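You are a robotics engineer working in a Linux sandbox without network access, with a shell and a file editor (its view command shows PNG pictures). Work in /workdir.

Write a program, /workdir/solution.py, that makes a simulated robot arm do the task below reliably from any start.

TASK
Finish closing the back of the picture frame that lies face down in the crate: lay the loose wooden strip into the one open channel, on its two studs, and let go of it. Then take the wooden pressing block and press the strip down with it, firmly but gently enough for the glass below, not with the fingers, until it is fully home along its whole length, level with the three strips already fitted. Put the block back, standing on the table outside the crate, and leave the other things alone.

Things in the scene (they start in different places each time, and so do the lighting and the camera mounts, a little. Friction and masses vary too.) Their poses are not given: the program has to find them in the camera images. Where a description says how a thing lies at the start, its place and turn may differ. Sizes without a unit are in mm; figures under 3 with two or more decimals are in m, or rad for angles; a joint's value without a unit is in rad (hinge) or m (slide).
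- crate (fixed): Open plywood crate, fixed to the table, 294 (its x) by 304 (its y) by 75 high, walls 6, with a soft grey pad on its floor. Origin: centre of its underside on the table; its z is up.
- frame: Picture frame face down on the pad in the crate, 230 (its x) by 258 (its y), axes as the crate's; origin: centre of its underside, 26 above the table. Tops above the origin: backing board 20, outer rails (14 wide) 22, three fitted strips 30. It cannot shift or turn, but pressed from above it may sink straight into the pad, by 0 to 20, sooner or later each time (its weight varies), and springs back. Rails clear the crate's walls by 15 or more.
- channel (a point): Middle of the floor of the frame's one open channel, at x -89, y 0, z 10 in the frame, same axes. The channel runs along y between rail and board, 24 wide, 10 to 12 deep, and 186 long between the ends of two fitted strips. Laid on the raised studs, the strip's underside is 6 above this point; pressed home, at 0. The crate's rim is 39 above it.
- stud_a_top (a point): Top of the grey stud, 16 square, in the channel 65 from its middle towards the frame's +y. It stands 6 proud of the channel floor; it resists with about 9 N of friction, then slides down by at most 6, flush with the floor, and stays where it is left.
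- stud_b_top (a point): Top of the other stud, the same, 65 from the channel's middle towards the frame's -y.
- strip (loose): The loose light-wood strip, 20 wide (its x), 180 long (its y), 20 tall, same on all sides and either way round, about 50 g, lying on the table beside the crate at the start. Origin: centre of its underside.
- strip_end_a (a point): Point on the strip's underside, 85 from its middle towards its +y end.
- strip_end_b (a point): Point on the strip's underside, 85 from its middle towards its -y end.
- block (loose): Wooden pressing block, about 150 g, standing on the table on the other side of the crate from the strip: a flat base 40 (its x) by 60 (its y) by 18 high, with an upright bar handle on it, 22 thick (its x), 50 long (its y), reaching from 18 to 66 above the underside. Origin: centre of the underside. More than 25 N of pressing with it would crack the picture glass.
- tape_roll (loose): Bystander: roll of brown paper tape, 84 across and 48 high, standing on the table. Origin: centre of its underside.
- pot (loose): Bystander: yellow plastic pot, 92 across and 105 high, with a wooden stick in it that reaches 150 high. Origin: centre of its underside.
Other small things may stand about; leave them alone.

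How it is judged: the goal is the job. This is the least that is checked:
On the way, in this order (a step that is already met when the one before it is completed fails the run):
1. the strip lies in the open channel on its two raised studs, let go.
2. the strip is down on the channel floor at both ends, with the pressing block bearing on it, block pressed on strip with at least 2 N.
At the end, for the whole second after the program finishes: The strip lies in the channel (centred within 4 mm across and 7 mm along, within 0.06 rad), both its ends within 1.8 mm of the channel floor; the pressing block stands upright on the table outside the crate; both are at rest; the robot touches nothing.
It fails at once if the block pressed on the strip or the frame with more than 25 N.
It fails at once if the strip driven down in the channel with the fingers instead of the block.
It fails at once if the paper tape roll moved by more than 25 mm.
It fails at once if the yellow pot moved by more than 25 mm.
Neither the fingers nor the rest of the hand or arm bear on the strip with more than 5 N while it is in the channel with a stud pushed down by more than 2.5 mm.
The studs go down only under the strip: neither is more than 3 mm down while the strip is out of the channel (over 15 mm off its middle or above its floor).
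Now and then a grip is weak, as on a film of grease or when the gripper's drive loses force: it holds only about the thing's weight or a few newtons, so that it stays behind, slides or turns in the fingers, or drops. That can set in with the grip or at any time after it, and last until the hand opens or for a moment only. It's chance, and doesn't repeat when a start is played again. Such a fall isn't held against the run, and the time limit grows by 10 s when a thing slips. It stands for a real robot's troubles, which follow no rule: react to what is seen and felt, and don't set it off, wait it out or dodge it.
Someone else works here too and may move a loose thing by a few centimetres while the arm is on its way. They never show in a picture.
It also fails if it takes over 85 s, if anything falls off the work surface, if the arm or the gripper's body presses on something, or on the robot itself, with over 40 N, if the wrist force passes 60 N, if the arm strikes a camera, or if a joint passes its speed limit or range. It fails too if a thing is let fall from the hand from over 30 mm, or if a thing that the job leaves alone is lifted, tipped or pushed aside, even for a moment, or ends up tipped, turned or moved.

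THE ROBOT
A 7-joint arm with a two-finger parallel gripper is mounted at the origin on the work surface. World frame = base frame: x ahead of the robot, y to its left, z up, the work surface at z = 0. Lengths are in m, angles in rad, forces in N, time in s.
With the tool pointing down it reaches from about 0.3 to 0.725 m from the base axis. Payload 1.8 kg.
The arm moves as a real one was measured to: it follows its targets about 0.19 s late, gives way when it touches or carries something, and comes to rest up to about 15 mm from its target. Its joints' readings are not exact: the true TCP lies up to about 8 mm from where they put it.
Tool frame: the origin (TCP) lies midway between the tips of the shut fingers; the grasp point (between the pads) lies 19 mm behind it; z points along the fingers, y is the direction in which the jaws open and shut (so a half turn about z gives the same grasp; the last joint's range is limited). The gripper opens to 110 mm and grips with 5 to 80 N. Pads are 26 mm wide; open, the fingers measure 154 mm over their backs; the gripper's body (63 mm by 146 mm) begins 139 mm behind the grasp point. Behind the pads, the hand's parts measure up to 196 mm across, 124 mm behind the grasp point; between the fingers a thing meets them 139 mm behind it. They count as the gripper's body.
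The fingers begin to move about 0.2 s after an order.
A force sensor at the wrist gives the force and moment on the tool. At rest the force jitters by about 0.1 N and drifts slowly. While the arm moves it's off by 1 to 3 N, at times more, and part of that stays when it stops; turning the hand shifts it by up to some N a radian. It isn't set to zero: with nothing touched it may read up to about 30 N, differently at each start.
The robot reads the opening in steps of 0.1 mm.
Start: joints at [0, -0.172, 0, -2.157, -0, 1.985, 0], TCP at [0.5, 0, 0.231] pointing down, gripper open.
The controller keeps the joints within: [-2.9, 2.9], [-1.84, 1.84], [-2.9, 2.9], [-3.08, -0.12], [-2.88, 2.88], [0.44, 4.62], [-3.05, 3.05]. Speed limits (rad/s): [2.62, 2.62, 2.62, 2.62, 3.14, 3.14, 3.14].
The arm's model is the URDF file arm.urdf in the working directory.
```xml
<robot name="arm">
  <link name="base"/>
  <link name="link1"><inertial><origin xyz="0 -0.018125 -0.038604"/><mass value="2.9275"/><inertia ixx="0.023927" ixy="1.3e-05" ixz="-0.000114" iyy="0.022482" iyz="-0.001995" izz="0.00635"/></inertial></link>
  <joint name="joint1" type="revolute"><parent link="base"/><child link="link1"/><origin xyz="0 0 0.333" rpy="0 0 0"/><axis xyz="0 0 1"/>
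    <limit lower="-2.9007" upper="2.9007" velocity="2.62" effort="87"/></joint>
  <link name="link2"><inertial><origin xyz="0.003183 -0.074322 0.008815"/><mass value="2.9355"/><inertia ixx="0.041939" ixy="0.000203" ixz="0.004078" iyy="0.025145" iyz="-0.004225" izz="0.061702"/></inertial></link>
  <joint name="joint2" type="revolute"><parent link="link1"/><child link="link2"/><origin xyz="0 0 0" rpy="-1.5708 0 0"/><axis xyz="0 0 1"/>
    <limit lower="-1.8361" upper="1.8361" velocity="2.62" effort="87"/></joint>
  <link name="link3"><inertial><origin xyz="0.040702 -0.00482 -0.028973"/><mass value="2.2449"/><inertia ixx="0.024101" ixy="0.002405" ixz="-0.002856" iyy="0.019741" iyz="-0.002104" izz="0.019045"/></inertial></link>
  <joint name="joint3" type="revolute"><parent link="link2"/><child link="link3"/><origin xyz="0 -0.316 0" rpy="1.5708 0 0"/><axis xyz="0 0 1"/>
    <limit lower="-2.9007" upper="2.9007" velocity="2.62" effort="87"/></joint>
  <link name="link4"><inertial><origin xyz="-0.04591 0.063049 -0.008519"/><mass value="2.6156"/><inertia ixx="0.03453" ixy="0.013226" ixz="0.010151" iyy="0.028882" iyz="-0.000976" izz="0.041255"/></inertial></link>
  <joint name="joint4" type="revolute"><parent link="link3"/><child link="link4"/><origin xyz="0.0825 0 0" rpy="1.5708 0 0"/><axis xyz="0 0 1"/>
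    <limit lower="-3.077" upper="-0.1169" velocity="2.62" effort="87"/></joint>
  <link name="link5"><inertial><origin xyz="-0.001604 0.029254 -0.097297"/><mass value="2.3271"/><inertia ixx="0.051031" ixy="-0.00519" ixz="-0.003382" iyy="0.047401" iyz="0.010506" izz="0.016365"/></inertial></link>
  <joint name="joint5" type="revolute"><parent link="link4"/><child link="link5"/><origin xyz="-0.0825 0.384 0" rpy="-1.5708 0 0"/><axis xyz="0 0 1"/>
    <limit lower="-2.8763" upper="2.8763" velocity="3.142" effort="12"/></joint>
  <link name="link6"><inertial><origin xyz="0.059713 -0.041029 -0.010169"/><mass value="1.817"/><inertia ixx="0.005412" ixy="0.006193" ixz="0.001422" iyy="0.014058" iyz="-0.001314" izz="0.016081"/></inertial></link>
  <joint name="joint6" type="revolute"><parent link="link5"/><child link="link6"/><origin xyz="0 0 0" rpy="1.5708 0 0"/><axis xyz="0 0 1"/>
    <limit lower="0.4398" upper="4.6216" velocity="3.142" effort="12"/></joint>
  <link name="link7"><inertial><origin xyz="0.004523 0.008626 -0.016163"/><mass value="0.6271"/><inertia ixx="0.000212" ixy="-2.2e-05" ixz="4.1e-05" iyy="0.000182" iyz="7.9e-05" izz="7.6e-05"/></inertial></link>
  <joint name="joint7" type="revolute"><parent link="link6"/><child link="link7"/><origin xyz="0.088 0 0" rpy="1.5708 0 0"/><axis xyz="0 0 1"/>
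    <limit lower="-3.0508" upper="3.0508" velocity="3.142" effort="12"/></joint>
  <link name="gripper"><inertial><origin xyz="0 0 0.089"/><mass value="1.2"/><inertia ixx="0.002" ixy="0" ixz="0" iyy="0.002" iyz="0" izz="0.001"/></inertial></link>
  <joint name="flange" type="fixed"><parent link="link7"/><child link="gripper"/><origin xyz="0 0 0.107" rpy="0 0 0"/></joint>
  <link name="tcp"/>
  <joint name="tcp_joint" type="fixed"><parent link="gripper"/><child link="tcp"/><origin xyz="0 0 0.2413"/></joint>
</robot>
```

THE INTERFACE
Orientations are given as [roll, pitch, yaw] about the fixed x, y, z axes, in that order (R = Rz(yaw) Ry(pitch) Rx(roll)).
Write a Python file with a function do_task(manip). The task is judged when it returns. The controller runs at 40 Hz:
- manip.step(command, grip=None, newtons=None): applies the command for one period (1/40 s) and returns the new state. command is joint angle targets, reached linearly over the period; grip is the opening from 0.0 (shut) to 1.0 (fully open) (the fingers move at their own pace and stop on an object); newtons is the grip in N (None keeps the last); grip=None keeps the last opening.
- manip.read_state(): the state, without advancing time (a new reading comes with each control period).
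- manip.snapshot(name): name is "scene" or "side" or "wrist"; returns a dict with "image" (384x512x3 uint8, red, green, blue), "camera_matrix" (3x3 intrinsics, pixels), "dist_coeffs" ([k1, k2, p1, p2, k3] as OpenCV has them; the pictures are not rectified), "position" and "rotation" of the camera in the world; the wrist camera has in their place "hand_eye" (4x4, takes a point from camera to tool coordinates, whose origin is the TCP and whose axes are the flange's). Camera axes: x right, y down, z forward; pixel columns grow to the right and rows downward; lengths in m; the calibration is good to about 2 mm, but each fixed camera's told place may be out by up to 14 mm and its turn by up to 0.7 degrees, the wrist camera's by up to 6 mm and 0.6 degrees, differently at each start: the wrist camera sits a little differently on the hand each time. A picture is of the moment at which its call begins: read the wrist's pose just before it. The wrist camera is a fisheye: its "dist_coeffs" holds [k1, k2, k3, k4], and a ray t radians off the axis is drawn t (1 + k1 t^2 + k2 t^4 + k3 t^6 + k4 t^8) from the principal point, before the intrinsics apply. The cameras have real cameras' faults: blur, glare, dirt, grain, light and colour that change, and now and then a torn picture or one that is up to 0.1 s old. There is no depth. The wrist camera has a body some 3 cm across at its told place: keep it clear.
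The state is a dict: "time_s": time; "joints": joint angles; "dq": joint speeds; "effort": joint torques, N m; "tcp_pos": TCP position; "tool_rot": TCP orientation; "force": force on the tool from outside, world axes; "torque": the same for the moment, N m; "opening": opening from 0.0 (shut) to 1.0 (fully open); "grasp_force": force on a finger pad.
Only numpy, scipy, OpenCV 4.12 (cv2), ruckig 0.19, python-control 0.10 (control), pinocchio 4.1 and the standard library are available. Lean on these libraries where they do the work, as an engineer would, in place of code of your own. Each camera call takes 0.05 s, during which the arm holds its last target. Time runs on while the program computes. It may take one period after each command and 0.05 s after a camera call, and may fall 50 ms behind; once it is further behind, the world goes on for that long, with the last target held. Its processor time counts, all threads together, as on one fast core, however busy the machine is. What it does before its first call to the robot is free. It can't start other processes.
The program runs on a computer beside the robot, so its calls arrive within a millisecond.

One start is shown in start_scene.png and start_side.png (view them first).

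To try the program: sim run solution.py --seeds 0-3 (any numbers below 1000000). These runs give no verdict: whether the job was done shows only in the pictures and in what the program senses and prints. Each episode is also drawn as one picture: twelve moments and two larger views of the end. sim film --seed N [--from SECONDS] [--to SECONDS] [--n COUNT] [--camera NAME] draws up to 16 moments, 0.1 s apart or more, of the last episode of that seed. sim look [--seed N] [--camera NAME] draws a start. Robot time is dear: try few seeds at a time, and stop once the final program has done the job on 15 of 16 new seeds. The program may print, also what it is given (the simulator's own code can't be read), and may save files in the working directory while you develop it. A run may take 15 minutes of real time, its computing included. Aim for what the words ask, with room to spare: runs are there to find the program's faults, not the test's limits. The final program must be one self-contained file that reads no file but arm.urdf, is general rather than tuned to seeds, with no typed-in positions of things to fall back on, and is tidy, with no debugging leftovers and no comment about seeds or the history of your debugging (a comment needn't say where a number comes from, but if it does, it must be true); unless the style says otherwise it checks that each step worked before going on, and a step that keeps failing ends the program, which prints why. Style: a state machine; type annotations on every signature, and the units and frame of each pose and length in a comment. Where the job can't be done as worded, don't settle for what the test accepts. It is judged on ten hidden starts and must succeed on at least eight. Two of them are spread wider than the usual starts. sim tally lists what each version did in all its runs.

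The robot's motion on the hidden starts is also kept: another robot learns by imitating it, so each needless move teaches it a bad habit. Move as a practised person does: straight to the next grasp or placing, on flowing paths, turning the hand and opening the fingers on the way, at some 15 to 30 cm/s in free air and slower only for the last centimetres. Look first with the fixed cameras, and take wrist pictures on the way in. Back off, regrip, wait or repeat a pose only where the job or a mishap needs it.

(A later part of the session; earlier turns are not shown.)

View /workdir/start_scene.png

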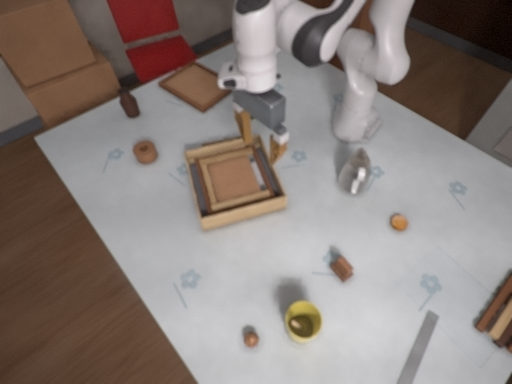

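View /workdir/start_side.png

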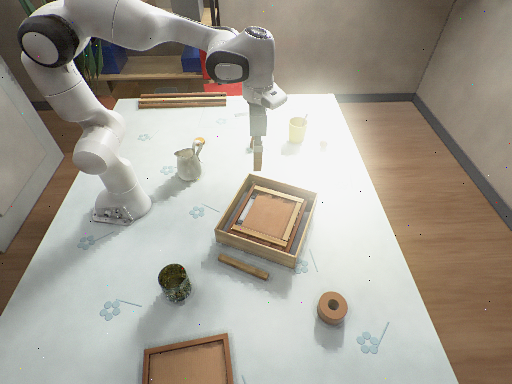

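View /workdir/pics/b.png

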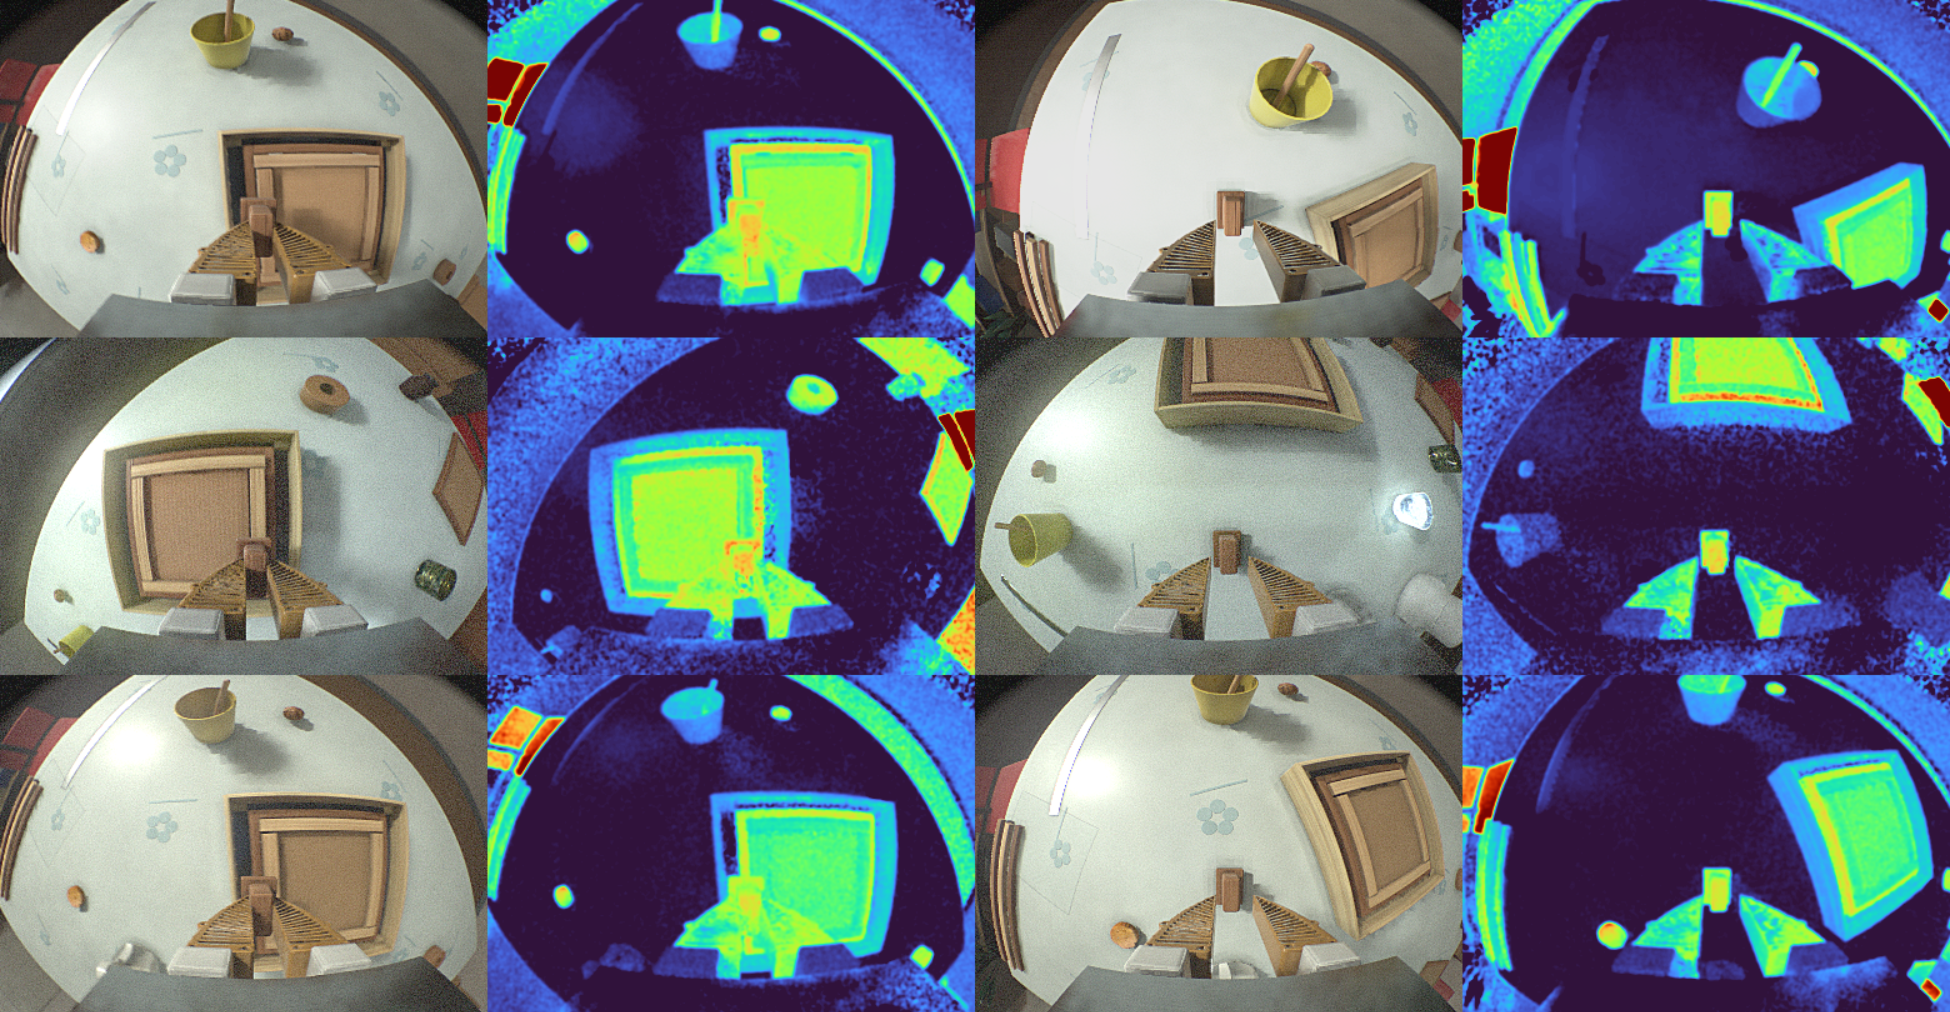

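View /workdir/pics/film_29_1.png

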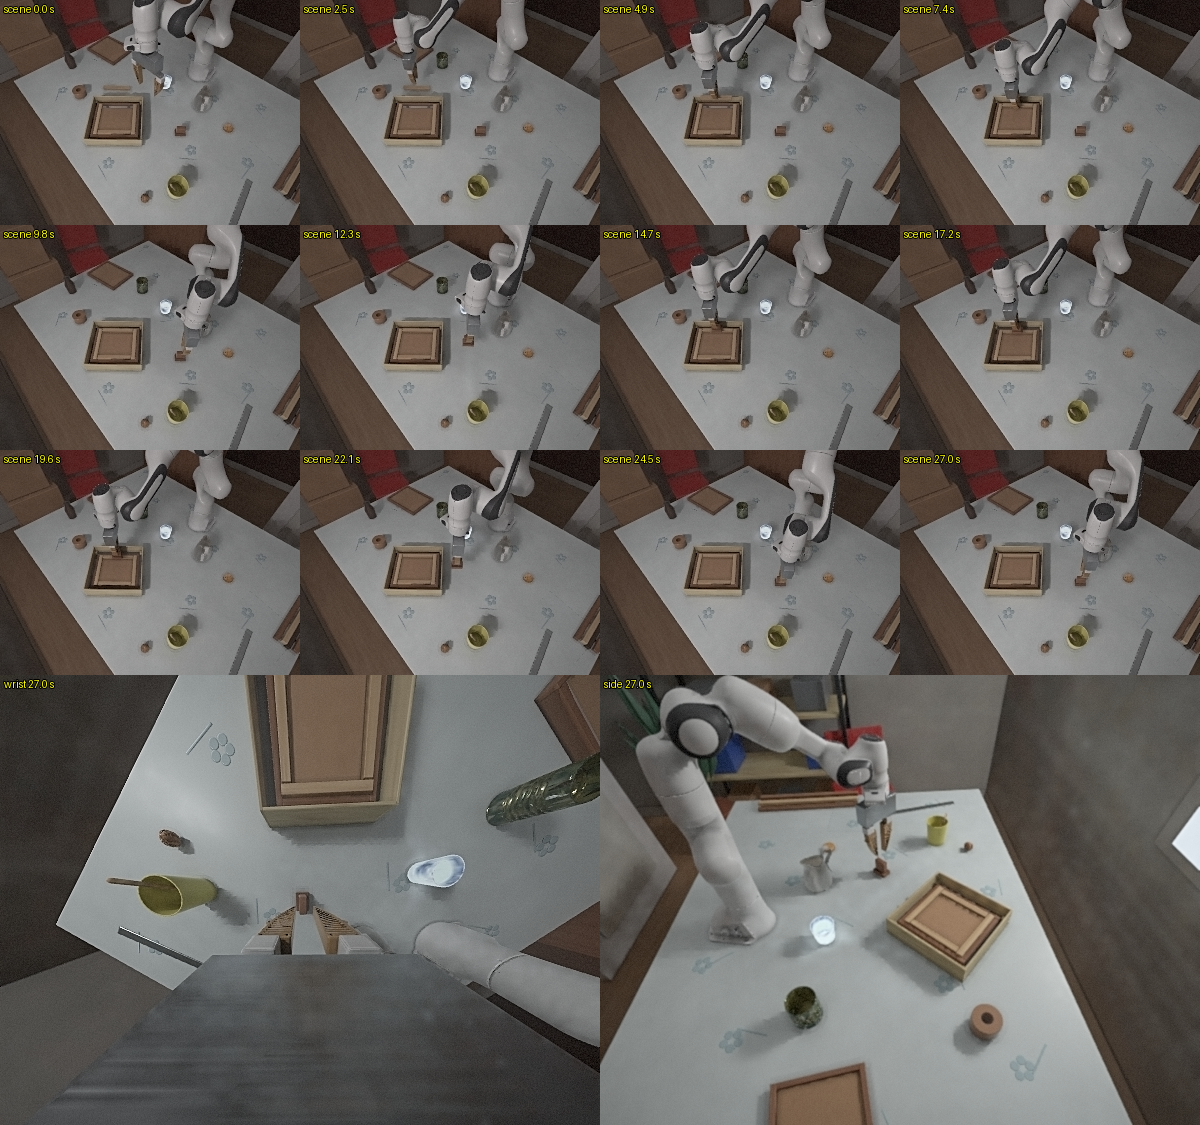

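```bash
cd /workdir/dev; python3 - <<'E'
from ed import Ed
e=Ed('p1_vision.py')
e.rep('''for solid in BLOCK_BOXES], plain=True)
''','''for solid in BLOCK_BOXES], plain=True)
BLOCK_OVER_WOOD = Shape(BLOCK_BOXES, [edge_samples(solid, -2.0, gap=0.003) for solid in BLOCK_BOXES], plain=True)
''')
e.between("def frame_shape","def finger_solids",'''RAILS = Shape([box(x, (-0.129, 0.129), (0.0, 0.022)) for x in ((-0.115, -0.101), (0.101, 0.115))]
              + [box((-0.115, 0.115), y, (0.0, 0.022)) for y in ((-0.129, -0.115), (0.115, 0.129))])
FITTED_STRIPS = Shape([box((-0.099, 0.099), y, (0.010, 0.030)) for y in ((-0.113, -0.093), (0.093, 0.113))]
                      + [box((0.079, 0.099), (-0.090, 0.090), (0.010, 0.030))])
BOARD_BOX = box((-0.077, 0.077), (-0.091, 0.091), (0.010, 0.020))
FRAME_EDGES = np.vstack([edge_samples(box((-0.115, 0.115), (-0.129, 0.129), (0.0, 0.022)), 0.3, gap=0.007),
                         edge_samples(box((-0.115, -0.101), (-0.091, 0.091), (0.010, 0.022)), only="+x", gap=0.005),
                         edge_samples(BOARD_BOX, only="-x", gap=0.005),
                         *(edge_samples(solid, 2.0, gap=0.007) for solid in FITTED_STRIPS.solids)])
FRAME = Shape([*RAILS.solids, *FITTED_STRIPS.solids, BOARD_BOX], [FRAME_EDGES[FRAME_EDGES[:, 5] == 0]])

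# Everything in the crate that a thing can come to rest on, in the crate's frame.
SUPPORTS = np.array([*CRATE_WALLS.solids, box((-0.141, 0.141), (-0.146, 0.146), (0.0, FRAME_HEIGHT)),
                     box((-0.115, 0.115), (-0.129, 0.129), (0.0, FRAME_HEIGHT + CHANNEL[2, 3] + STUD_TRAVEL)),
                     *(FRAME.solids + [0.0, 0.0, FRAME_HEIGHT])])


def settle(shape: Shape, place: Array) -> Array:
    """The pose (crate frame) in which a shape rests at the x, y and yaw of `place` (crate frame).

    It may slope along its own y, as when one end lies on the crate's rim.
    """
    flat = make_pose([*place[:2, 3], 0.0], yaw_of(place))
    half_width, half_length, _ = shape.solids.max(axis=(0, 1))
    along = np.linspace(-1, 1, 60) * (half_length - 0.002) * np.linalg.norm(place[:2, 1])
    points = transform(flat, np.array([[(x * half_width, y, 0.0) for x in (-0.6, 0.0, 0.6)] for y in along]))
    points = points[:, :, None, :2]
    over = np.all((points >= SUPPORTS[:, 0, :2]) & (points <= SUPPORTS[:, 7, :2]), axis=-1)
    ground = (over * SUPPORTS[:, 7, 2]).max(axis=(1, 2))
    slopes = (ground[30:] - ground[:30, None]) / (along[30:] - along[:30, None])
    heights = ground[30:] - slopes * along[30:]
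    best = np.argmax(heights - 0.004 * np.abs(slopes))
    return flat @ make_pose([0.0, 0.0, heights.flat[best]], roll=np.clip(np.arctan(slopes.flat[best]), -0.7, 0.7))


''')
e.rep("(0.146, 0.152))])\n\n\n","(0.146, 0.152))])\n\n")
e.between("    def wood_map","def sample(",'''    def wood_map(self, grid: Array, covers: Sequence[Placed], shade: Shade | None = None) -> tuple[Array, Array]:
        """How wood-coloured (0 to 1) each cell of a level grid (m, world) looks, and if it is in view."""
        layers = sample(self.layers, self.project(grid))
        warmth, light, redness = np.moveaxis(layers, -1, 0)
        covered = cv2.dilate(self.shadow([self.hand, *covers], grid), disc(1 if self.fisheye else 4))
        seen = ((covered == 0) & (light > 0)).astype(np.float32)
        wood = np.clip((np.minimum(warmth, 3 * redness) / (light + 0.1) - 0.05) / 0.2, 0, 1) * seen
        if shade:
            board = transform(shade.frame, level_grid(BOARD_BOX[7] * [0, 0, 1], (0.07, 0.08), 0.005)).reshape(-1, 3)
            board = board[~self.hidden(board, [self.hand], 0.003)]
            if len(board):
                reference = np.median(brownness(sample(self.layers, self.project(board)[None])))
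                wood *= np.clip((shade.sign * (brownness(layers) - reference) - 0.1) / 0.25, 0, 1)
        return wood, seen


def brownness(layers: Array) -> Array:
    """A measure that grows as wood gets darker and redder, from a view's colour layers (...x3)."""
    return np.log(np.maximum(layers[..., 2], 0.01)) - 1.7 * np.log(np.maximum(layers[..., 1], 0.01))


''')
e.rep("class View:",'''@dataclass
class Shade:
    """Picks out wood that is darker (sign 1) or paler (-1) than the backing board of the frame (pose, world)."""
    sign: int
    frame: Array


class View:''')
e.rep("span: float, covers: Sequence[Placed], cell: float = 0.004)","span: float, covers: Sequence[Placed], shade: Shade | None = None)")
e.rep('''    `yaws` (rad, world) are the turns tried, `cell` (m) is the step in position.
    """
''','''    `yaws` (rad, world) are the turns tried.
    """
    cell = 0.004  # m
''')
e.rep("view.wood_map(area, covers)","view.wood_map(area, covers, shade)")
e.rep(", [], cell=0.005)",", [])")
e.rep('''    profile = (layers[..., 0] + rows[:, 12:] * layers[..., 1]) / (layers[..., 1].mean(axis=1, keepdims=True) + 0.2)
    fall = profile[:, :-2] - profile[:, 2:]
''','''    drop = (layers[:, :-2] - layers[:, 2:]) / (layers[..., 1:2].mean(axis=1, keepdims=True) + 0.2)
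    fall = drop[..., 0] + np.maximum(rows[:, 12:] * drop[..., 1], 0.0)
''')
e.save()

e=Ed('p2_arm.py')
e.between("    def glide","    def advance(self)",'''    def cruise(self, velocity: Sequence[float]) -> None:
        """Change smoothly to a velocity (m/s or rad/s), with no goal."""
        self.request.control_interface = ruckig.ControlInterface.Velocity
        self.request.target_velocity = list(velocity)

''')
e.rep('''        self.across.brake()
        self.height.brake()
''','''        self.across.cruise([0.0] * 5)
        self.height.cruise([0.0])
''')
e.rep('''    @property
    def to_go''','''    @property
    def velocity(self) -> Array:
        """How fast the coordinates change now."""
        return np.array(self.request.current_velocity)

    @property
    def to_go''')
e.save()

e=Ed('p3_task.py')
e.rep("    RETURN_BLOCK = auto()\n","    RETURN_BLOCK = auto()\n    CHECK_BLOCK = auto()\n")
e.rep('''    shape: Shape
    width''','''    shape: Shape
    shape_over_wood: Shape
    darkness: int                 # 1 if darker than the frame's backing board, -1 if paler
    width''')
e.rep('''Thing("strip", STRIP, STRIP_SIZE, STRIP_SIZE, 0.009, 30.0, 0.5)''','''Thing("strip", STRIP, STRIP_OVER_WOOD, darkness=-1, width=STRIP_SIZE, height=STRIP_SIZE,
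                           grip_height=0.009, grip_force=30.0, weight=0.5)''')
e.rep('''Thing("block", BLOCK, HANDLE_WIDTH, BLOCK_HEIGHT, 0.026, 60.0, 1.5)''','''Thing("block", BLOCK, BLOCK_OVER_WOOD, darkness=1, width=HANDLE_WIDTH, height=BLOCK_HEIGHT,
                           grip_height=0.025, grip_force=60.0, weight=1.5)''')
e.rep("        self.first_views: list[View] = []\n","")
e.rep("self.crate, self.first_views = found[0].pose, views","self.crate = found[0].pose")
e.rep("Find the crate and the strip, and","Find the crate, the strip and the block, and")
e.between("        self.find_on_table(self.strip, views, lambda","    def pick_strip",'''        strip = locate_on_table(views, STRIP, self.crate, lambda place: True)
        if strip is None:
            raise Setback("the strip is not to be seen")
        self.strip.pose = self.resting(self.strip, strip.pose)
        block = locate_on_table(views, BLOCK, self.crate, lambda place: np.linalg.norm(place - strip.pose[:2, 3]) > 0.3)
        if block is not None:
            self.block.pose = self.resting(self.block, block.pose)
        return State.PICK_STRIP

    def find_strip(self) -> State:
        """Look for the strip after a mishap; it may have fallen right into the channel."""
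        self.find(self.strip)
        if self.in_channel(self.strip.pose, 0.008) and self.strip_is_laid(0.85):
            self.laid = True
            return State.PICK_BLOCK
        return State.PICK_STRIP

''')
e.between("        self.set_down(lambda: self.over_channel(STUD_TRAVEL)","    def pick_block",'''        self.set_down(lambda: self.over_channel(STUD_TRAVEL), self.watch_channel)
        seat = relative(self.channel, self.arm.tool @ self.strip.in_hand)[2, 3]
        print(f"{self.arm.time:.2f} seat", fm(relative(self.channel, self.arm.tool @ self.strip.in_hand)))  #DBG
        if seat > STUD_TRAVEL + 0.0025 and not self.strip.may_have_shifted:
            self.strip.may_have_shifted = True
            raise Setback("the strip touched down above the studs")
        self.let_go()
        self.laid = self.strip_is_laid(0.6)
        if not self.laid:
            raise Setback("the strip does not lie in the channel")
        return State.PICK_BLOCK

    def find_block(self) -> State:
        """Look for the block after a mishap."""
        self.find(self.block)
        return State.CHECK_BLOCK if self.pressed and self.block_stands() else State.PICK_BLOCK

''')
e.rep("tool frame\n\n    def grasps","tool frame\n    may_have_shifted: bool = False  # in the fingers, since it was gripped\n\n    def grasps")
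e.rep('''        self.pick(self.block)
        if self.block_home is None:''','''        if self.block.pose is None:
            return State.FIND_BLOCK
        self.pick(self.block)
        if self.block_home is None:''')
e.between("        self.pressed = self.raised","    def press_ends",'''        travel = self.raised_height - after
        if travel < STUD_TRAVEL - 0.001:
            raise Setback(f"the strip is only {travel * 1000:.1f} mm down", State.PRESS_ENDS)
        print(f"The block went down {travel * 1000:.1f} mm with the strip.")
        self.pressed = True
        return State.RETURN_BLOCK

''')
e.rep('''    """A step did not work; the message says why."""
''','''    """A step did not work; the message says why, and `remedy` is the state that may help, if known."""

    def __init__(self, message: str, remedy: State | None = None) -> None:
        super().__init__(message)
        self.remedy = remedy
''')
e.rep("state = self.after_setback(state)","state = setback.remedy or self.after_setback(state)")
e.between('''        """Stand the block where''',"    # ---- the scene",'''        """Stand the block where it was taken from."""
        self.set_down(lambda: self.carrying_to(self.block_home))
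        self.let_go()
        return State.CHECK_BLOCK

    def check_block(self) -> State:
        """Draw the hand clear, and make sure that the block stands on the table."""
        self.rise(self.table_height + BLOCK_HEIGHT + 0.03)
        if not self.block_stands():
            raise Setback("the block does not stand on the table")
        for c in ("wrist", "side", "scene"):  #DBG
            self.arm.look(c)  #DBG
        return State.DONE

''')
e.between("    @staticmethod\n    def in_channel","    def carrying_to",'''    def in_crate(self, thing: Thing, pose: Array) -> bool:
        """Whether some of a thing at `pose` (world) is over the crate."""
        return self.crate_gap(transform(pose, thing.shape.edges[:, :3])).min() < -0.003

    def resting(self, thing: Thing, pose: Array) -> Array:
        """The pose (world) in which a thing rests at the x, y and yaw of `pose` (world)."""
        if self.in_crate(thing, pose):
            return self.crate @ settle(thing.shape, relative(self.crate, pose))
        return self.level([*pose[:2, 3], self.table_height], yaw_of(pose))

    def in_channel(self, pose: Array, play: float) -> bool:
        """Whether both ends of a strip at `pose` (world) are within about `play` (m) of their places."""
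        seat = relative(self.channel, pose)
        return abs(seat[0, 3]) + 0.09 * abs(seat[0, 1]) < play and abs(seat[1, 3]) < play + 0.0015

''')
e.between("    def find_on_table","    # ---- moving",'''    def track(self, view: View, thing: Thing, in_crate: bool, span: float = 0.07, turn: float = 0.45) -> Sighting:
        """Find a thing in a wrist picture within `span` (m) of its last pose; the strip within `turn` (rad) too."""
        is_strip = thing is self.strip
        yaws = yaw_of(thing.pose) + (np.arange(-turn, turn + 0.01, 0.09) if is_strip else np.arange(-5, 6) * 0.28)
        if in_crate:
            walls = (CRATE_WALLS, self.crate)
            alike = [walls, (FITTED_STRIPS, self.frame)] if is_strip else [(RAILS, self.frame)]
            seen = match_silhouette([view], thing.shape, thing.pose[:3, 3], yaws, span, alike,
                                    Shade(thing.darkness, self.frame))
            if seen.quality < 0.25:
                return seen
            for _ in range(3):
                pose = self.resting(thing, seen.pose)
                ray = seen.pose[:3, 3] - view.eye
                pose[:2, 3] += ray[:2] * (pose[2, 3] - seen.pose[2, 3]) / ray[2]
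                seen = fit_outline(view, thing.shape_over_wood, pose, ROUGH_AT_KNOWN_HEIGHT, [view.hand, walls])
            return seen
        covers = [(CRATE, self.crate)]
        rough = match_silhouette([view], thing.shape, np.r_[thing.pose[:2, 3], self.table_height], yaws, span, covers)
        if rough.quality < 0.25 or (not is_strip and looks_round([view], rough, covers)):
            return Sighting(rough.pose, 0.0)
        return fit_outline(view, thing.shape, self.level(rough.pose[:3, 3], yaw_of(rough.pose)),
                           ROUGH if is_strip else ROUGH_AT_KNOWN_HEIGHT, [view.hand, *covers])

    def find(self, thing: Thing) -> None:
        """Search the crate and then the table for a thing, from higher up each time it is not found."""
        arm = self.arm
        self.rise(CLEAR_HEIGHT - 0.02, early=0.01)
        arm.jaws = (0.08, thing.grip_force)
        arm.wait(0.4)
        view = arm.look()
        if thing.pose is not None and self.crate_gap(thing.pose[:3, 3]) < 0.12:
            thing.pose = self.level([*thing.pose[:2, 3], self.frame[2, 3] + 0.03], yaw_of(thing.pose))
            seen = self.track(view, thing, True, span=0.11, turn=1.5)
            print("crate search", seen.quality, fm(seen.pose))  #DBG
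            if seen.quality > CLEAR_SIGHTING and self.in_crate(thing, seen.pose):
                thing.pose = seen.pose
                return
        seen = locate_on_table([arm.look("scene"), arm.look("side"), view], thing.shape, self.crate, lambda place: True)
        print("table search", seen and (seen.quality, fm(seen.pose)))  #DBG
        if seen is None or seen.quality < 0.43:
            self.rise(min(arm.z + 0.06, 0.25))
            raise Setback(f"the {thing.name} is not to be seen")
        thing.pose = self.resting(thing, seen.pose)

    def watch_channel(self, view: View) -> bool:
        """Update the crate's pose, and a shifted strip's, from a wrist picture; False if it is unclear."""
        covers = [view.hand, (CRATE_WALLS, self.crate)]
        if self.held is not self.strip:
            covers.append((STRIP, self.strip.pose))
        elif self.strip.may_have_shifted:
            seen = fit_outline(view, STRIP_OVER_WOOD, view.tool @ self.strip.in_hand, SHIFTED, [view.hand], (7, 4, 2))
            print(f"      held {seen.quality:.2f}", fm(relative(view.tool, seen.pose)))  #DBG
            if seen.quality > CLEAR_SIGHTING:
                self.strip.in_hand = relative(view.tool, seen.pose)
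        if self.held:
            covers.append((self.held.shape, view.tool @ self.held.in_hand))
        seen = fit_outline(view, FRAME, self.frame, ROUGH, covers)
        print(f"{self.arm.time:.2f} frame {seen.quality:.2f} {fm(seen.pose)} z {self.arm.z*1e3:.0f}")  #DBG
        if seen.quality < 0.8:
            wider = fit_outline(view, CRATE, self.crate, ROUGH, [view.hand, *covers[2:]], (10.0, 5.0, 2.0))
            again = fit_outline(view, FRAME, wider.pose @ make_pose([0, 0, FRAME_HEIGHT]), ROUGH, covers)
            seen = max(seen, again, key=lambda sighting: sighting.quality)
        if seen.quality < CLEAR_SIGHTING:
            return False
        self.crate = seen.pose @ make_pose([0, 0, -FRAME_HEIGHT])
        return True

    def strip_is_laid(self, quality: float) -> bool:
        """Whether a wrist picture shows the strip lying in the channel, with at least this quality."""
        for _ in range(3):
            view = self.arm.look()
            frame_seen = self.watch_channel(view)
            seen = fit_outline(view, STRIP_OVER_WOOD, self.strip.pose, CLOSE, [view.hand])
            print("laid", seen.quality, fm(relative(self.channel, seen.pose)))  #DBG
            if frame_seen and seen.quality > quality and self.in_channel(seen.pose, 0.0027):
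                return True
        return False

    def block_stands(self) -> bool:
        """Whether a wrist picture shows the block upright on the table, near its last pose."""
        return not self.in_crate(self.block, self.block.pose) and any(
            self.track(self.arm.look(), self.block, False).quality > CLEAR_SIGHTING for _ in range(3))

''')
e.rep("GRIPPED = (0.0003, 0.004, 0.001, 0.01, 0.005, 0.003)","SHIFTED = (0.0005, 0.004, 0.002, 0.08, 0.005, 0.005)")
e.rep("MAX_TRIES = 5 ","CLEAR_SIGHTING = 0.65     # share of an outline that must lie on the picture's edges\nMAX_TRIES = 5 ")
e.between("    def approach(","    def let_go",'''    def depart(self, goal: Array, hover: float) -> float:
        """Start upwards for a move to the tool pose `goal` (world); returns the height (m, world) to cross at.

        A short move that passes no wall of the crate needs only `hover` (m) above the goal.
        """
        arm = self.arm
        gaps = self.crate_gap(np.linspace(arm.tool[:3, 3], goal[:3, 3], 5))
        if np.linalg.norm((goal - arm.tool)[:2, 3]) < 0.1 and arm.turn_cost(goal) < 0.2 and abs(gaps).min() > 0.035:
            clear = max(goal[2, 3], arm.z if self.held else 0.0) + hover
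            self.rise(clear, early=0.008)
            return clear
        clear = max(CLEAR_HEIGHT, goal[2, 3] + hover)
        if self.held:  # go straight up until a thing left behind would be out of the fingers
            free = arm.z + self.held.height - self.held.grip_height
            clear = max(CLEAR_HEIGHT + self.held.grip_height, min(free + 0.025, 0.17))
        self.rise(clear, early=0.03)
        return clear

    def approach(self, target: Callable[[], Array], hover: float, speeds: tuple[float, float], overshoot: float,
                 watch: Callable[[View], bool] | None) -> bool:
        """Rise, cross and come down on the tool pose `target()` (world) in one arc; True if it ends in a touch.

        `watch` gets wrist pictures on the way in and may move the target. The hand goes lower than
        `hover` (m) above the target only when it is in line and has had a clear picture from there.
        `speeds` (m/s) are the descent's greatest and last; it ends `overshoot` (m) below the target.
        """
        arm, goal = self.arm, target()
        clear = self.depart(goal, hover)
        tolerance = 0.003 if self.held else 0.007  # m
        next_look, sure, unclear = 0.0, watch is None, 0
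        deadline = arm.time + 10.0
        while arm.time < deadline and unclear < 6:
            arm.aim(goal)
            self.step()
            to_go = arm.across.to_go
            off = np.linalg.norm(to_go[:2]) + (0.09 if self.held else 0.03) * np.linalg.norm(to_go[2:])
            if arm.force - np.median(arm.forces) > TOUCH_FORCE + 40 * abs(arm.climb_rate) + 8.0 * (off > tolerance):
                if arm.is_held_up():
                    arm.brake()
                    return True
            height = arm.height.value[0] + 0.08 * arm.height.velocity[0]
            above = height - goal[2, 3]
            if above < 0.001 - overshoot:
                arm.height.aim([goal[2, 3] - overshoot], [CLIMB_SPEED])
                return False
            speed = min(speeds[1] + 3.5 * max(above - 0.004, 0.0), speeds[0])
            if off > 0.03:
                speed = min(speed, (height - clear) / max(arm.across.time_left - 0.4, 0.15))
            elif off > tolerance or not sure:
                speed = min(speed, 4.0 * (above - hover))
            if speed > 0.0:
                arm.height.cruise([-speed])
            elif off > 0.03 and (arm.height.velocity[0] > 0 or above < hover):
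                arm.height.aim([clear], [CLIMB_SPEED])
            else:
                arm.height.cruise([0.0])
            if watch and off < 0.09 and (above > hover - 0.012 or not sure) and arm.time >= next_look:
                next_look = arm.time + LOOK_INTERVAL
                seen = watch(arm.look())
                unclear = 0 if seen else unclear + 1
                sure, goal = (off < 0.01 if seen else sure and unclear < 2), target()
        arm.brake()
        raise Setback("the wrist camera does not show the target" if unclear else "the hand did not get there")

    def set_down(self, target: Callable[[], Array], watch: Callable[[View], bool] | None = None) -> None:
        """Carry the held thing to the tool pose `target()` (world) and lower it until it touches."""
        if not self.approach(target, 0.02, (0.07 if watch else 0.15, TOUCH_SPEED), 0.02, watch):
            raise Setback(f"the {self.held.name} met nothing where it should touch down")
        if np.linalg.norm((target() - self.arm.tool)[:2, 3]) > 0.006:
            raise Setback(f"the {self.held.name} met something on the way")

    def jaw_opening(self, thing: Thing) -> float:
        """Opening (m) with room around the thing that keeps the fingers' backs off the crate's walls."""
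        for room in (0.028, 0.022, 0.016):
            reach = (thing.width + room) / 2 + 0.024
            gaps = self.crate_gap(transform(thing.pose, box((-reach, reach), (-0.013, 0.013), (0.0, 0.0))))
            if gaps.min() > 0.0 or gaps.max() < -0.006:
                return thing.width + room
        return thing.width + 0.012

    def pick(self, thing: Thing) -> None:
        """Reach for a thing, following it with the wrist camera, and grip it."""
        arm = self.arm
        in_crate = self.in_crate(thing, thing.pose)
        heights = []

        def grasp() -> Array:
            arm.jaws = (self.jaw_opening(thing), thing.grip_force)
            return min(thing.grasps(), key=arm.turn_cost)

        def watch(view: View) -> bool:
            seen = self.track(view, thing, in_crate)
            print(f"{arm.time:.2f} {thing.name} {seen.quality:.2f} {fm(seen.pose)} z {arm.z*1e3:.0f}")  #DBG
            if seen.quality < CLEAR_SIGHTING:
                return False
            thing.pose = seen.pose
            if not in_crate:  # a picture that is late shows the thing too low, so the higher readings count
                heights.append(seen.pose[2, 3])
                height = np.percentile([self.table_height, *heights[-4:]], 60)
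                thing.pose = self.level([*seen.pose[:2, 3], height], yaw_of(seen.pose))
            return True

        if self.approach(grasp, thing.height - thing.grip_height + 0.012, (0.16, 0.035), 0.0, watch):
            raise Setback(f"the fingers met something on the way to the {thing.name}")
        arm.jaws = (0.0, thing.grip_force)
        arm.wait(0.4)
        if not -0.008 < arm.opening - thing.width < 0.002:
            grasp()
            arm.wait(0.3)
            raise Setback(f"the fingers did not close on the {thing.name}")
        self.measure_grip(thing, in_crate)
        self.held, arm.load, thing.may_have_shifted = thing, thing.weight, False

    def measure_grip(self, thing: Thing, in_crate: bool) -> None:
        """Note how a thing that has just been gripped sits in the hand."""
        shape = thing.shape_over_wood if in_crate else thing.shape
        for _ in range(3):
            view = self.arm.look()
            seen = fit_outline(view, shape, thing.pose, CLOSE if thing is self.strip else ROUGH_AT_KNOWN_HEIGHT,
                               [view.hand, (CRATE_WALLS, self.crate)])
            if seen.quality > CLEAR_SIGHTING:
                thing.pose = seen.pose
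                break
        thing.in_hand = relative(self.arm.tool, thing.pose)
        print(f"{self.arm.time:.2f} in hand", round(seen.quality,2), fm(thing.in_hand), round(self.arm.opening*1e3,1), round(self.arm.state["grasp_force"]))  #DBG

''')
e.rep("STUD_TRAVEL, along), 0.010, self","STUD_TRAVEL, along), self")
e.save()
e=Ed('p2_arm.py')
e.rep("    def brake(self) -> None:\n        \"\"\"Come",'''    def is_held_up(self) -> bool:
        """Whether the hand is sinking clearly less fast than planned, or lags above its path."""
        upward = self.jacobian(self.plan[1], "tcp")[2]
        planned = upward @ (self.plan[2] - self.plan[0]) / (2 * PERIOD)
        return self.climb_rate > 0.5 * planned or upward @ (self.state["joints"] - self.plan[1]) > 0.002

    def brake(self) -> None:
        """Come''')
e.save()
E
python3 t1.py | grep -v tilt | cut -c1-110 | tail -25 | awk 'NR%3==1'; bash go.sh 4-9 | grep -v ' frame 0\.[89]\| frame 1'; python3 plot.py 4 5 6
```

View /workdir/pics/a.png

```text
0 [ 1.2 -1.3  1.5] [-2.5  2.3 -3.5] 0.63 C [563.2  65.3   0.8] -50 q0.94 F [-1.7  1.2 28.5] 0.88 S [ 610.5 -20
3 [-1.7  0.3  2. ] [-0.1  0.   0.1] 0.76 C [599.7  74.4   3.7] 9 q1.00 F [-0.  -0.2 26.1] 1.00 S [ 497.3 -302.
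6 [-1.6 -1.6  4.3] [ 0.3 -0.  -0.3] 0.71 C [592.8  92.2   2.9] -13 q1.00 F [-0.2 -0.2 26.4] 0.95 S [513.3 352.
9 [-1.9 -2.4  1.8] [-0.  -0.  -0.3] 0.61 C [597.6  43.7   4.3] 29 q1.00 F [-0.2  0.  25.7] 0.99 S [406.2 314.6
12 [-3.3  1.   3.3] [ 0.  -0.   0.1] 0.77 C [594.3   7.6   4.7] -33 q1.00 F [-0.3 -0.1 26.2] 0.99 S [ 443.9 -4
15 [-2.1  5.8  3.8] [-0.   0.  -0.1] 0.78 C [685.9 -82.    5.5] -47 q1.00 F [ 0.9  0.1 25.5] 0.99 S [514.  252
18 [ 1.9 -0.4  1.9] [ 0.1  0.1 -0.6] 0.70 C [626.7  55.5   6.2] -43 q1.00 F [-0.2 -0.3 25.3] 0.90 S [496.5 342
21 [-3.5 -0.3  2.4] [-0.  -0.  -0.2] 0.75 C [596.6  10.6   3.6] -42 q1.00 F [-0.5  0.2 26.2] 0.96 S [523.9 327
[-0.9  0.4  1.4  0.6  0.4 -0.5] [2.2 2.2 1.8 1.3 0.5 0.9]
seed 4: ran (26.42 s, 0.59 s of it while the program computed)
  peaks (forces smoothed over 0.04 s; joint_speed as a share of its limit): {'wrist_N': 19.03, 'joint_speed': 0.56}
  printed:
    mount [-2.9  0.2 -2.4] [-2.  1.  2.] crate [709.2  12.2   4.5] [  -5.   -7. -750.]
    1.69 strip 0.99 [ 514.7 -232.9    0.4] [   4.    9. 2160.] z 149
    1.94 strip 0.69 [ 516.2 -234.2    3.5] [   4.    8. 2228.] z 117
    2.19 strip 1.00 [ 514.1 -231.8   -0.7] [   3.    8. 2188.] z 101
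    2.44 strip 1.00 [ 513.9 -229.5    0.6] [   4.    9. 2167.] z 61
    3.34 in hand 1.0 [ 1.  -0.3  9.2] [-3140.    -2. -1573.] 17.7 30
    6.87 seat [ 1.1 -1.1  8.5] [    3.     2. -3139.]
    laid 1.0 [ 1.7 -1.7  8.5] [    3.     3. -3139.]
    8.77 block 0.75 [429.9 331.9   4.5] [-16.  -3. 951.] z 112
    9.02 block 0.76 [432.2 332.6   4.5] [-16.  -3. 962.] z 112
    9.27 block 0.84 [432.7 333.1   4.5] [-16.  -3. 938.] z 110
    9.52 block 0.71 [432.7 334.1   4.5] [-16.  -3. 939.] z 87
    9.77 block 0.78 [432.3 334.    4.5] [-16.  -3. 943.] z 84
    10.54 in hand 0.89 [ 0.7  0.  25.2] [3138.   -2. 1579.] 19.7 60
    The block went down 5.1 mm with the strip.
    Done: the strip is home and the block is back on the table.
    saved 7dcee7
seed 5: ran (27.75 s, 0.5 s of it while the program computed)
  peaks (forces smoothed over 0.04 s; joint_speed as a share of its limit): {'wrist_N': 18.63, 'joint_speed': 0.45}
  printed:
    mount [-5.6 -1.  -1.5] [ 1.  0. -2.] crate [556.9  88.2   1.7] [  -7.  -24. -389.]
    2.27 strip 0.82 [386.9 430.8 -17.5] [  -6.   23. 2260.] z 132
    2.52 strip 1.00 [387.2 426.4  -7.7] [  -5.   22. 2263.] z 116
    2.77 strip 1.00 [387.6 425.4   1.3] [  -5.   24. 2254.] z 110
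    3.02 strip 1.00 [386.5 425.9   1.6] [  -6.   25. 2254.] z 75
    3.27 strip 1.00 [385.3 426.3   0.6] [  -5.   26. 2256.] z 38
    4.05 in hand 1.0 [0.1 0.6 8.8] [ 3141.    -2. -1566.] 17.7 30
    7.78 seat [-0.   0.4  7.4] [   -1.    -1. -3141.]
    laid 0.9690721649484536 [1.2 0.6 5.1] [   -2.     1. -3136.]
    10.25 block 0.70 [ 446.7 -334.6    1.7] [-27.  -7. 909.] z 112
    10.50 block 0.68 [ 446.4 -333.6    1.6] [-27.  -5. 992.] z 112
    10.75 block 0.71 [ 445.1 -333.8    1.6] [-27.  -7. 925.] z 99
    11.70 in hand 0.88 [-2.5 -0.2 24.7] [-3141.     0. -1545.] 19.7 60
    The block went down 5.4 mm with the strip.
    Done: the strip is home and the block is back on the table.
    saved 38371b
seed 6: ran (27.72 s, 0.53 s of it while the program computed)
  peaks (forces smoothed over 0.04 s; joint_speed as a share of its limit): {'wrist_N': 19.32, 'joint_speed': 0.5}
  printed:
    mount [-1.3 -1.7  4. ] [1. 1. 0.] crate [592.9  92.5   3.3] [  -9.  -17. -223.]
    2.05 strip 0.59 [510.8 364.6  -5.1] [  -9.   16. 1923.] z 136
    2.30 strip 1.00 [512.5 363.3  -5.8] [  -8.   16. 1953.] z 116
    2.55 strip 1.00 [512.1 362.5   2. ] [  -9.   17. 1945.] z 110
    2.80 strip 1.00 [511.1 362.4   0.3] [  -8.   20. 1947.] z 75
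    3.05 strip 1.00 [510.  363.3   1.5] [  -8.   20. 1948.] z 38
    3.83 in hand 1.0 [ 0.1 -0.   8.7] [ 3141.    -3. -1569.] 17.7 30
    7.62 seat [0.1 0.1 3.1] [    0.     1. -3141.]
    laid 1.0 [ 0.9 -1.1  3.3] [    2.     1. -3138.]
    9.80 block 0.72 [ 480.  -266.4    3.4] [-12. -14. 226.] z 112
    10.05 block 0.80 [ 479.3 -271.     3.4] [-13. -14. 264.] z 112
    10.30 block 0.85 [ 479.1 -270.8    3.3] [-13. -14. 261.] z 99
    10.55 block 0.80 [ 479.7 -269.6    3.3] [-13. -13. 267.] z 77
    11.25 in hand 0.91 [ 0.2 -0.2 25.2] [3141.   -2. 1575.] 19.7 60
    The block went down 5.8 mm with the strip.
    Done: the strip is home and the block is back on the table.
    saved fefe12
seed 7: ran (26.28 s, 0.31 s of it while the program computed)
  peaks (forces smoothed over 0.04 s; joint_speed as a share of its limit): {'wrist_N': 18.78, 'joint_speed': 0.37}
  printed:
    mount [-1.2  1.6  1.4] [ 0.  1. -0.] crate [590.9  21.6   4. ] [ -12.  -17. -488.]
    1.43 strip 1.00 [ 500.2 -247.2    0.5] [ -15.   14. 1174.] z 149
    1.68 strip 1.00 [ 498.5 -244.2    1.9] [ -15.   15. 1177.] z 119
    1.93 strip 1.00 [ 498.3 -243.9    1.4] [ -15.   14. 1187.] z 112
    2.18 strip 1.00 [ 499.2 -243.    -5.7] [ -16.   14. 1178.] z 82
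    2.43 strip 1.00 [ 499.6 -241.2    3.8] [ -15.   14. 1181.] z 43
    3.21 in hand 1.0 [-0.5 -0.2  8.4] [-3142.    -0. -1574.] 17.7 30
    5.01 frame 0.26 [584.8  26.8  32.4] [ -11.  -17. -506.] z 121
    5.26 frame 0.77 [591.4  27.5  32.8] [  -7.  -17. -475.] z 121
    7.46 seat [0.2 0.1 0.5] [  -1.    0. 3141.]
    laid 1.0 [1.3 1.  0.1] [   -3.     2. -3138.]
    9.28 block 0.86 [329.1 290.5   4. ] [ -19.    3. 1123.] z 111
    9.53 block 0.80 [353.7 283.8   4. ] [ -20.    1. 1028.] z 112
    9.78 block 0.71 [359.2 279.4   4. ] [-20.   1. 996.] z 109
    10.03 block 0.60 [359.8 280.4   4. ] [ -20.    2. 1055.] z 87
    10.28 block 0.79 [357.5 280.    4. ] [-20.   1. 979.] z 83
    10.53 block 0.76 [357.6 279.7   4. ] [-20.   1. 988.] z 80
    11.23 in hand 0.89 [-0.2  0.4 24.8] [3138.   -1. 1578.] 19.5 60
    13.03 frame 0.73 [596.8  26.6  33.6] [  -2.  -19. -482.] z 137
    The block went down 5.7 mm with the strip.
    Done: the strip is home and the block is back on the table.
    saved 463981
seed 8: ran (26.92 s, 0.42 s of it while the program computed)
  peaks (forces smoothed over 0.04 s; joint_speed as a share of its limit): {'wrist_N': 19.81, 'joint_speed': 0.44}; upsets: ['strip was moved 16 mm at 1.6 s']
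  printed:
    mount [-0.1  2.1  1.9] [ 3.  0. -1.] crate [661.2 -79.6   6.3] [-26.   3. 515.]
    1.74 strip 0.91 [502.9 328.3   0. ] [-26.   4. 613.] z 140
    1.99 strip 0.72 [510.2 303.7   5.3] [-26.   6. 644.] z 116
    2.24 strip 1.00 [500.9 317.3   1.4] [-26.   8. 643.] z 113
    2.49 strip 0.96 [500.3 317.9   2.1] [-25.  10. 645.] z 84
    2.74 strip 1.00 [499.8 318.6   2.2] [-25.   8. 641.] z 46
    3.54 in hand 1.0 [-1.4  0.4  9.6] [ 3141.    -2. -1567.] 17.7 30
    5.79 frame 0.68 [657.6 -82.9  33.4] [-25.   5. 514.] z 122
    6.04 frame 0.63 [667.4 -86.4  29.8] [-26.   2. 517.] z 121
    7.99 seat [ 0.5 -0.5  6. ] [-1. -2. -1.]
    laid 1.0 [ 0.5 -0.1  4.7] [-0.  5. -2.]
    9.22 block 0.52 [ 504.5 -225.3    6.3] [-20.   3. 706.] z 109
    9.47 block 0.71 [ 504.3 -223.5    6.3] [-21.   3. 740.] z 112
    9.72 block 0.80 [ 503.9 -222.9    6.1] [-21.   2. 686.] z 102
    9.97 block 0.75 [ 503.7 -221.4    6.2] [-21.   3. 706.] z 86
    10.22 block 0.77 [ 503.8 -222.7    6.2] [-21.   2. 696.] z 84
    10.92 in hand 0.8 [-2.2  0.4 24.9] [-3141.    -2. -1578.] 19.7 60
    11.99 frame 0.75 [657.9 -75.1  29.3] [-15.   2. 520.] z 136
    The block went down 15.1 mm with the strip.
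    Done: the strip is home and the block is back on the table.
    saved 538d13
seed 9: ran (28.17 s, 0.29 s of it while the program computed)
  peaks (forces smoothed over 0.04 s; joint_speed as a share of its limit): {'wrist_N': 18.92, 'joint_speed': 0.41}; upsets: ['strip was moved 22 mm at 1.6 s']
  printed:
    mount [-2.  -2.4  0.9] [ 1. -0. -1.] crate [597.5  43.7   5.2] [-28.  -7. 501.]
    1.72 strip 0.31 [415.4 340.    5. ] [-27.  -7. 470.] z 138
    1.97 strip 1.00 [385.5 321.4  -2.8] [ -28.    7. 1000.] z 116
    2.22 strip 1.00 [387.6 314.6  -0.9] [ -27.   10. 1010.] z 111
    2.47 strip 1.00 [386.9 315.2  -3.7] [ -27.    8. 1015.] z 80
    2.72 strip 1.00 [385.7 316.7   2.1] [ -26.    9. 1013.] z 42
    3.47 in hand 1.0 [-1.7  0.5 10.3] [-3141.    -3. -1570.] 17.7 30
    7.49 seat [0.6 1.1 2.7] [ 3. -2. -1.]
    laid 0.9514563106796117 [0.9 0.1 2.6] [ 2.  2. -2.]
    9.92 block 0.80 [ 354.3 -419.5    5.3] [ -23.   22. 1658.] z 112
    10.17 block 0.82 [ 353.2 -419.7    5.2] [ -22.   23. 1722.] z 112
    10.42 block 0.79 [ 353.4 -412.6    5.2] [ -24.   21. 1658.] z 109
    10.67 block 0.80 [ 354.  -412.     5.2] [ -24.   21. 1650.] z 88
    10.92 block 0.75 [ 354.2 -412.1    5.2] [ -23.   22. 1667.] z 81
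    11.62 in hand 0.84 [ 0.9  0.1 24.2] [-3141.     0. -1565.] 19.7 60
    The block went down 6.1 mm with the strip.
    Done: the strip is home and the block is back on the table.
    saved 9fd916
seed 4 drawn, picture: /workdir/pics/film_35_4.png
seed 5 drawn, picture: /workdir/pics/film_35_5.png
seed 6 drawn, picture: /workdir/pics/film_35_6.png
seed 7 drawn, picture: /workdir/pics/film_35_7.png
seed 8 drawn, picture: /workdir/pics/film_35_8.png
seed 9 drawn, picture: /workdir/pics/film_35_9.png
6 run
```

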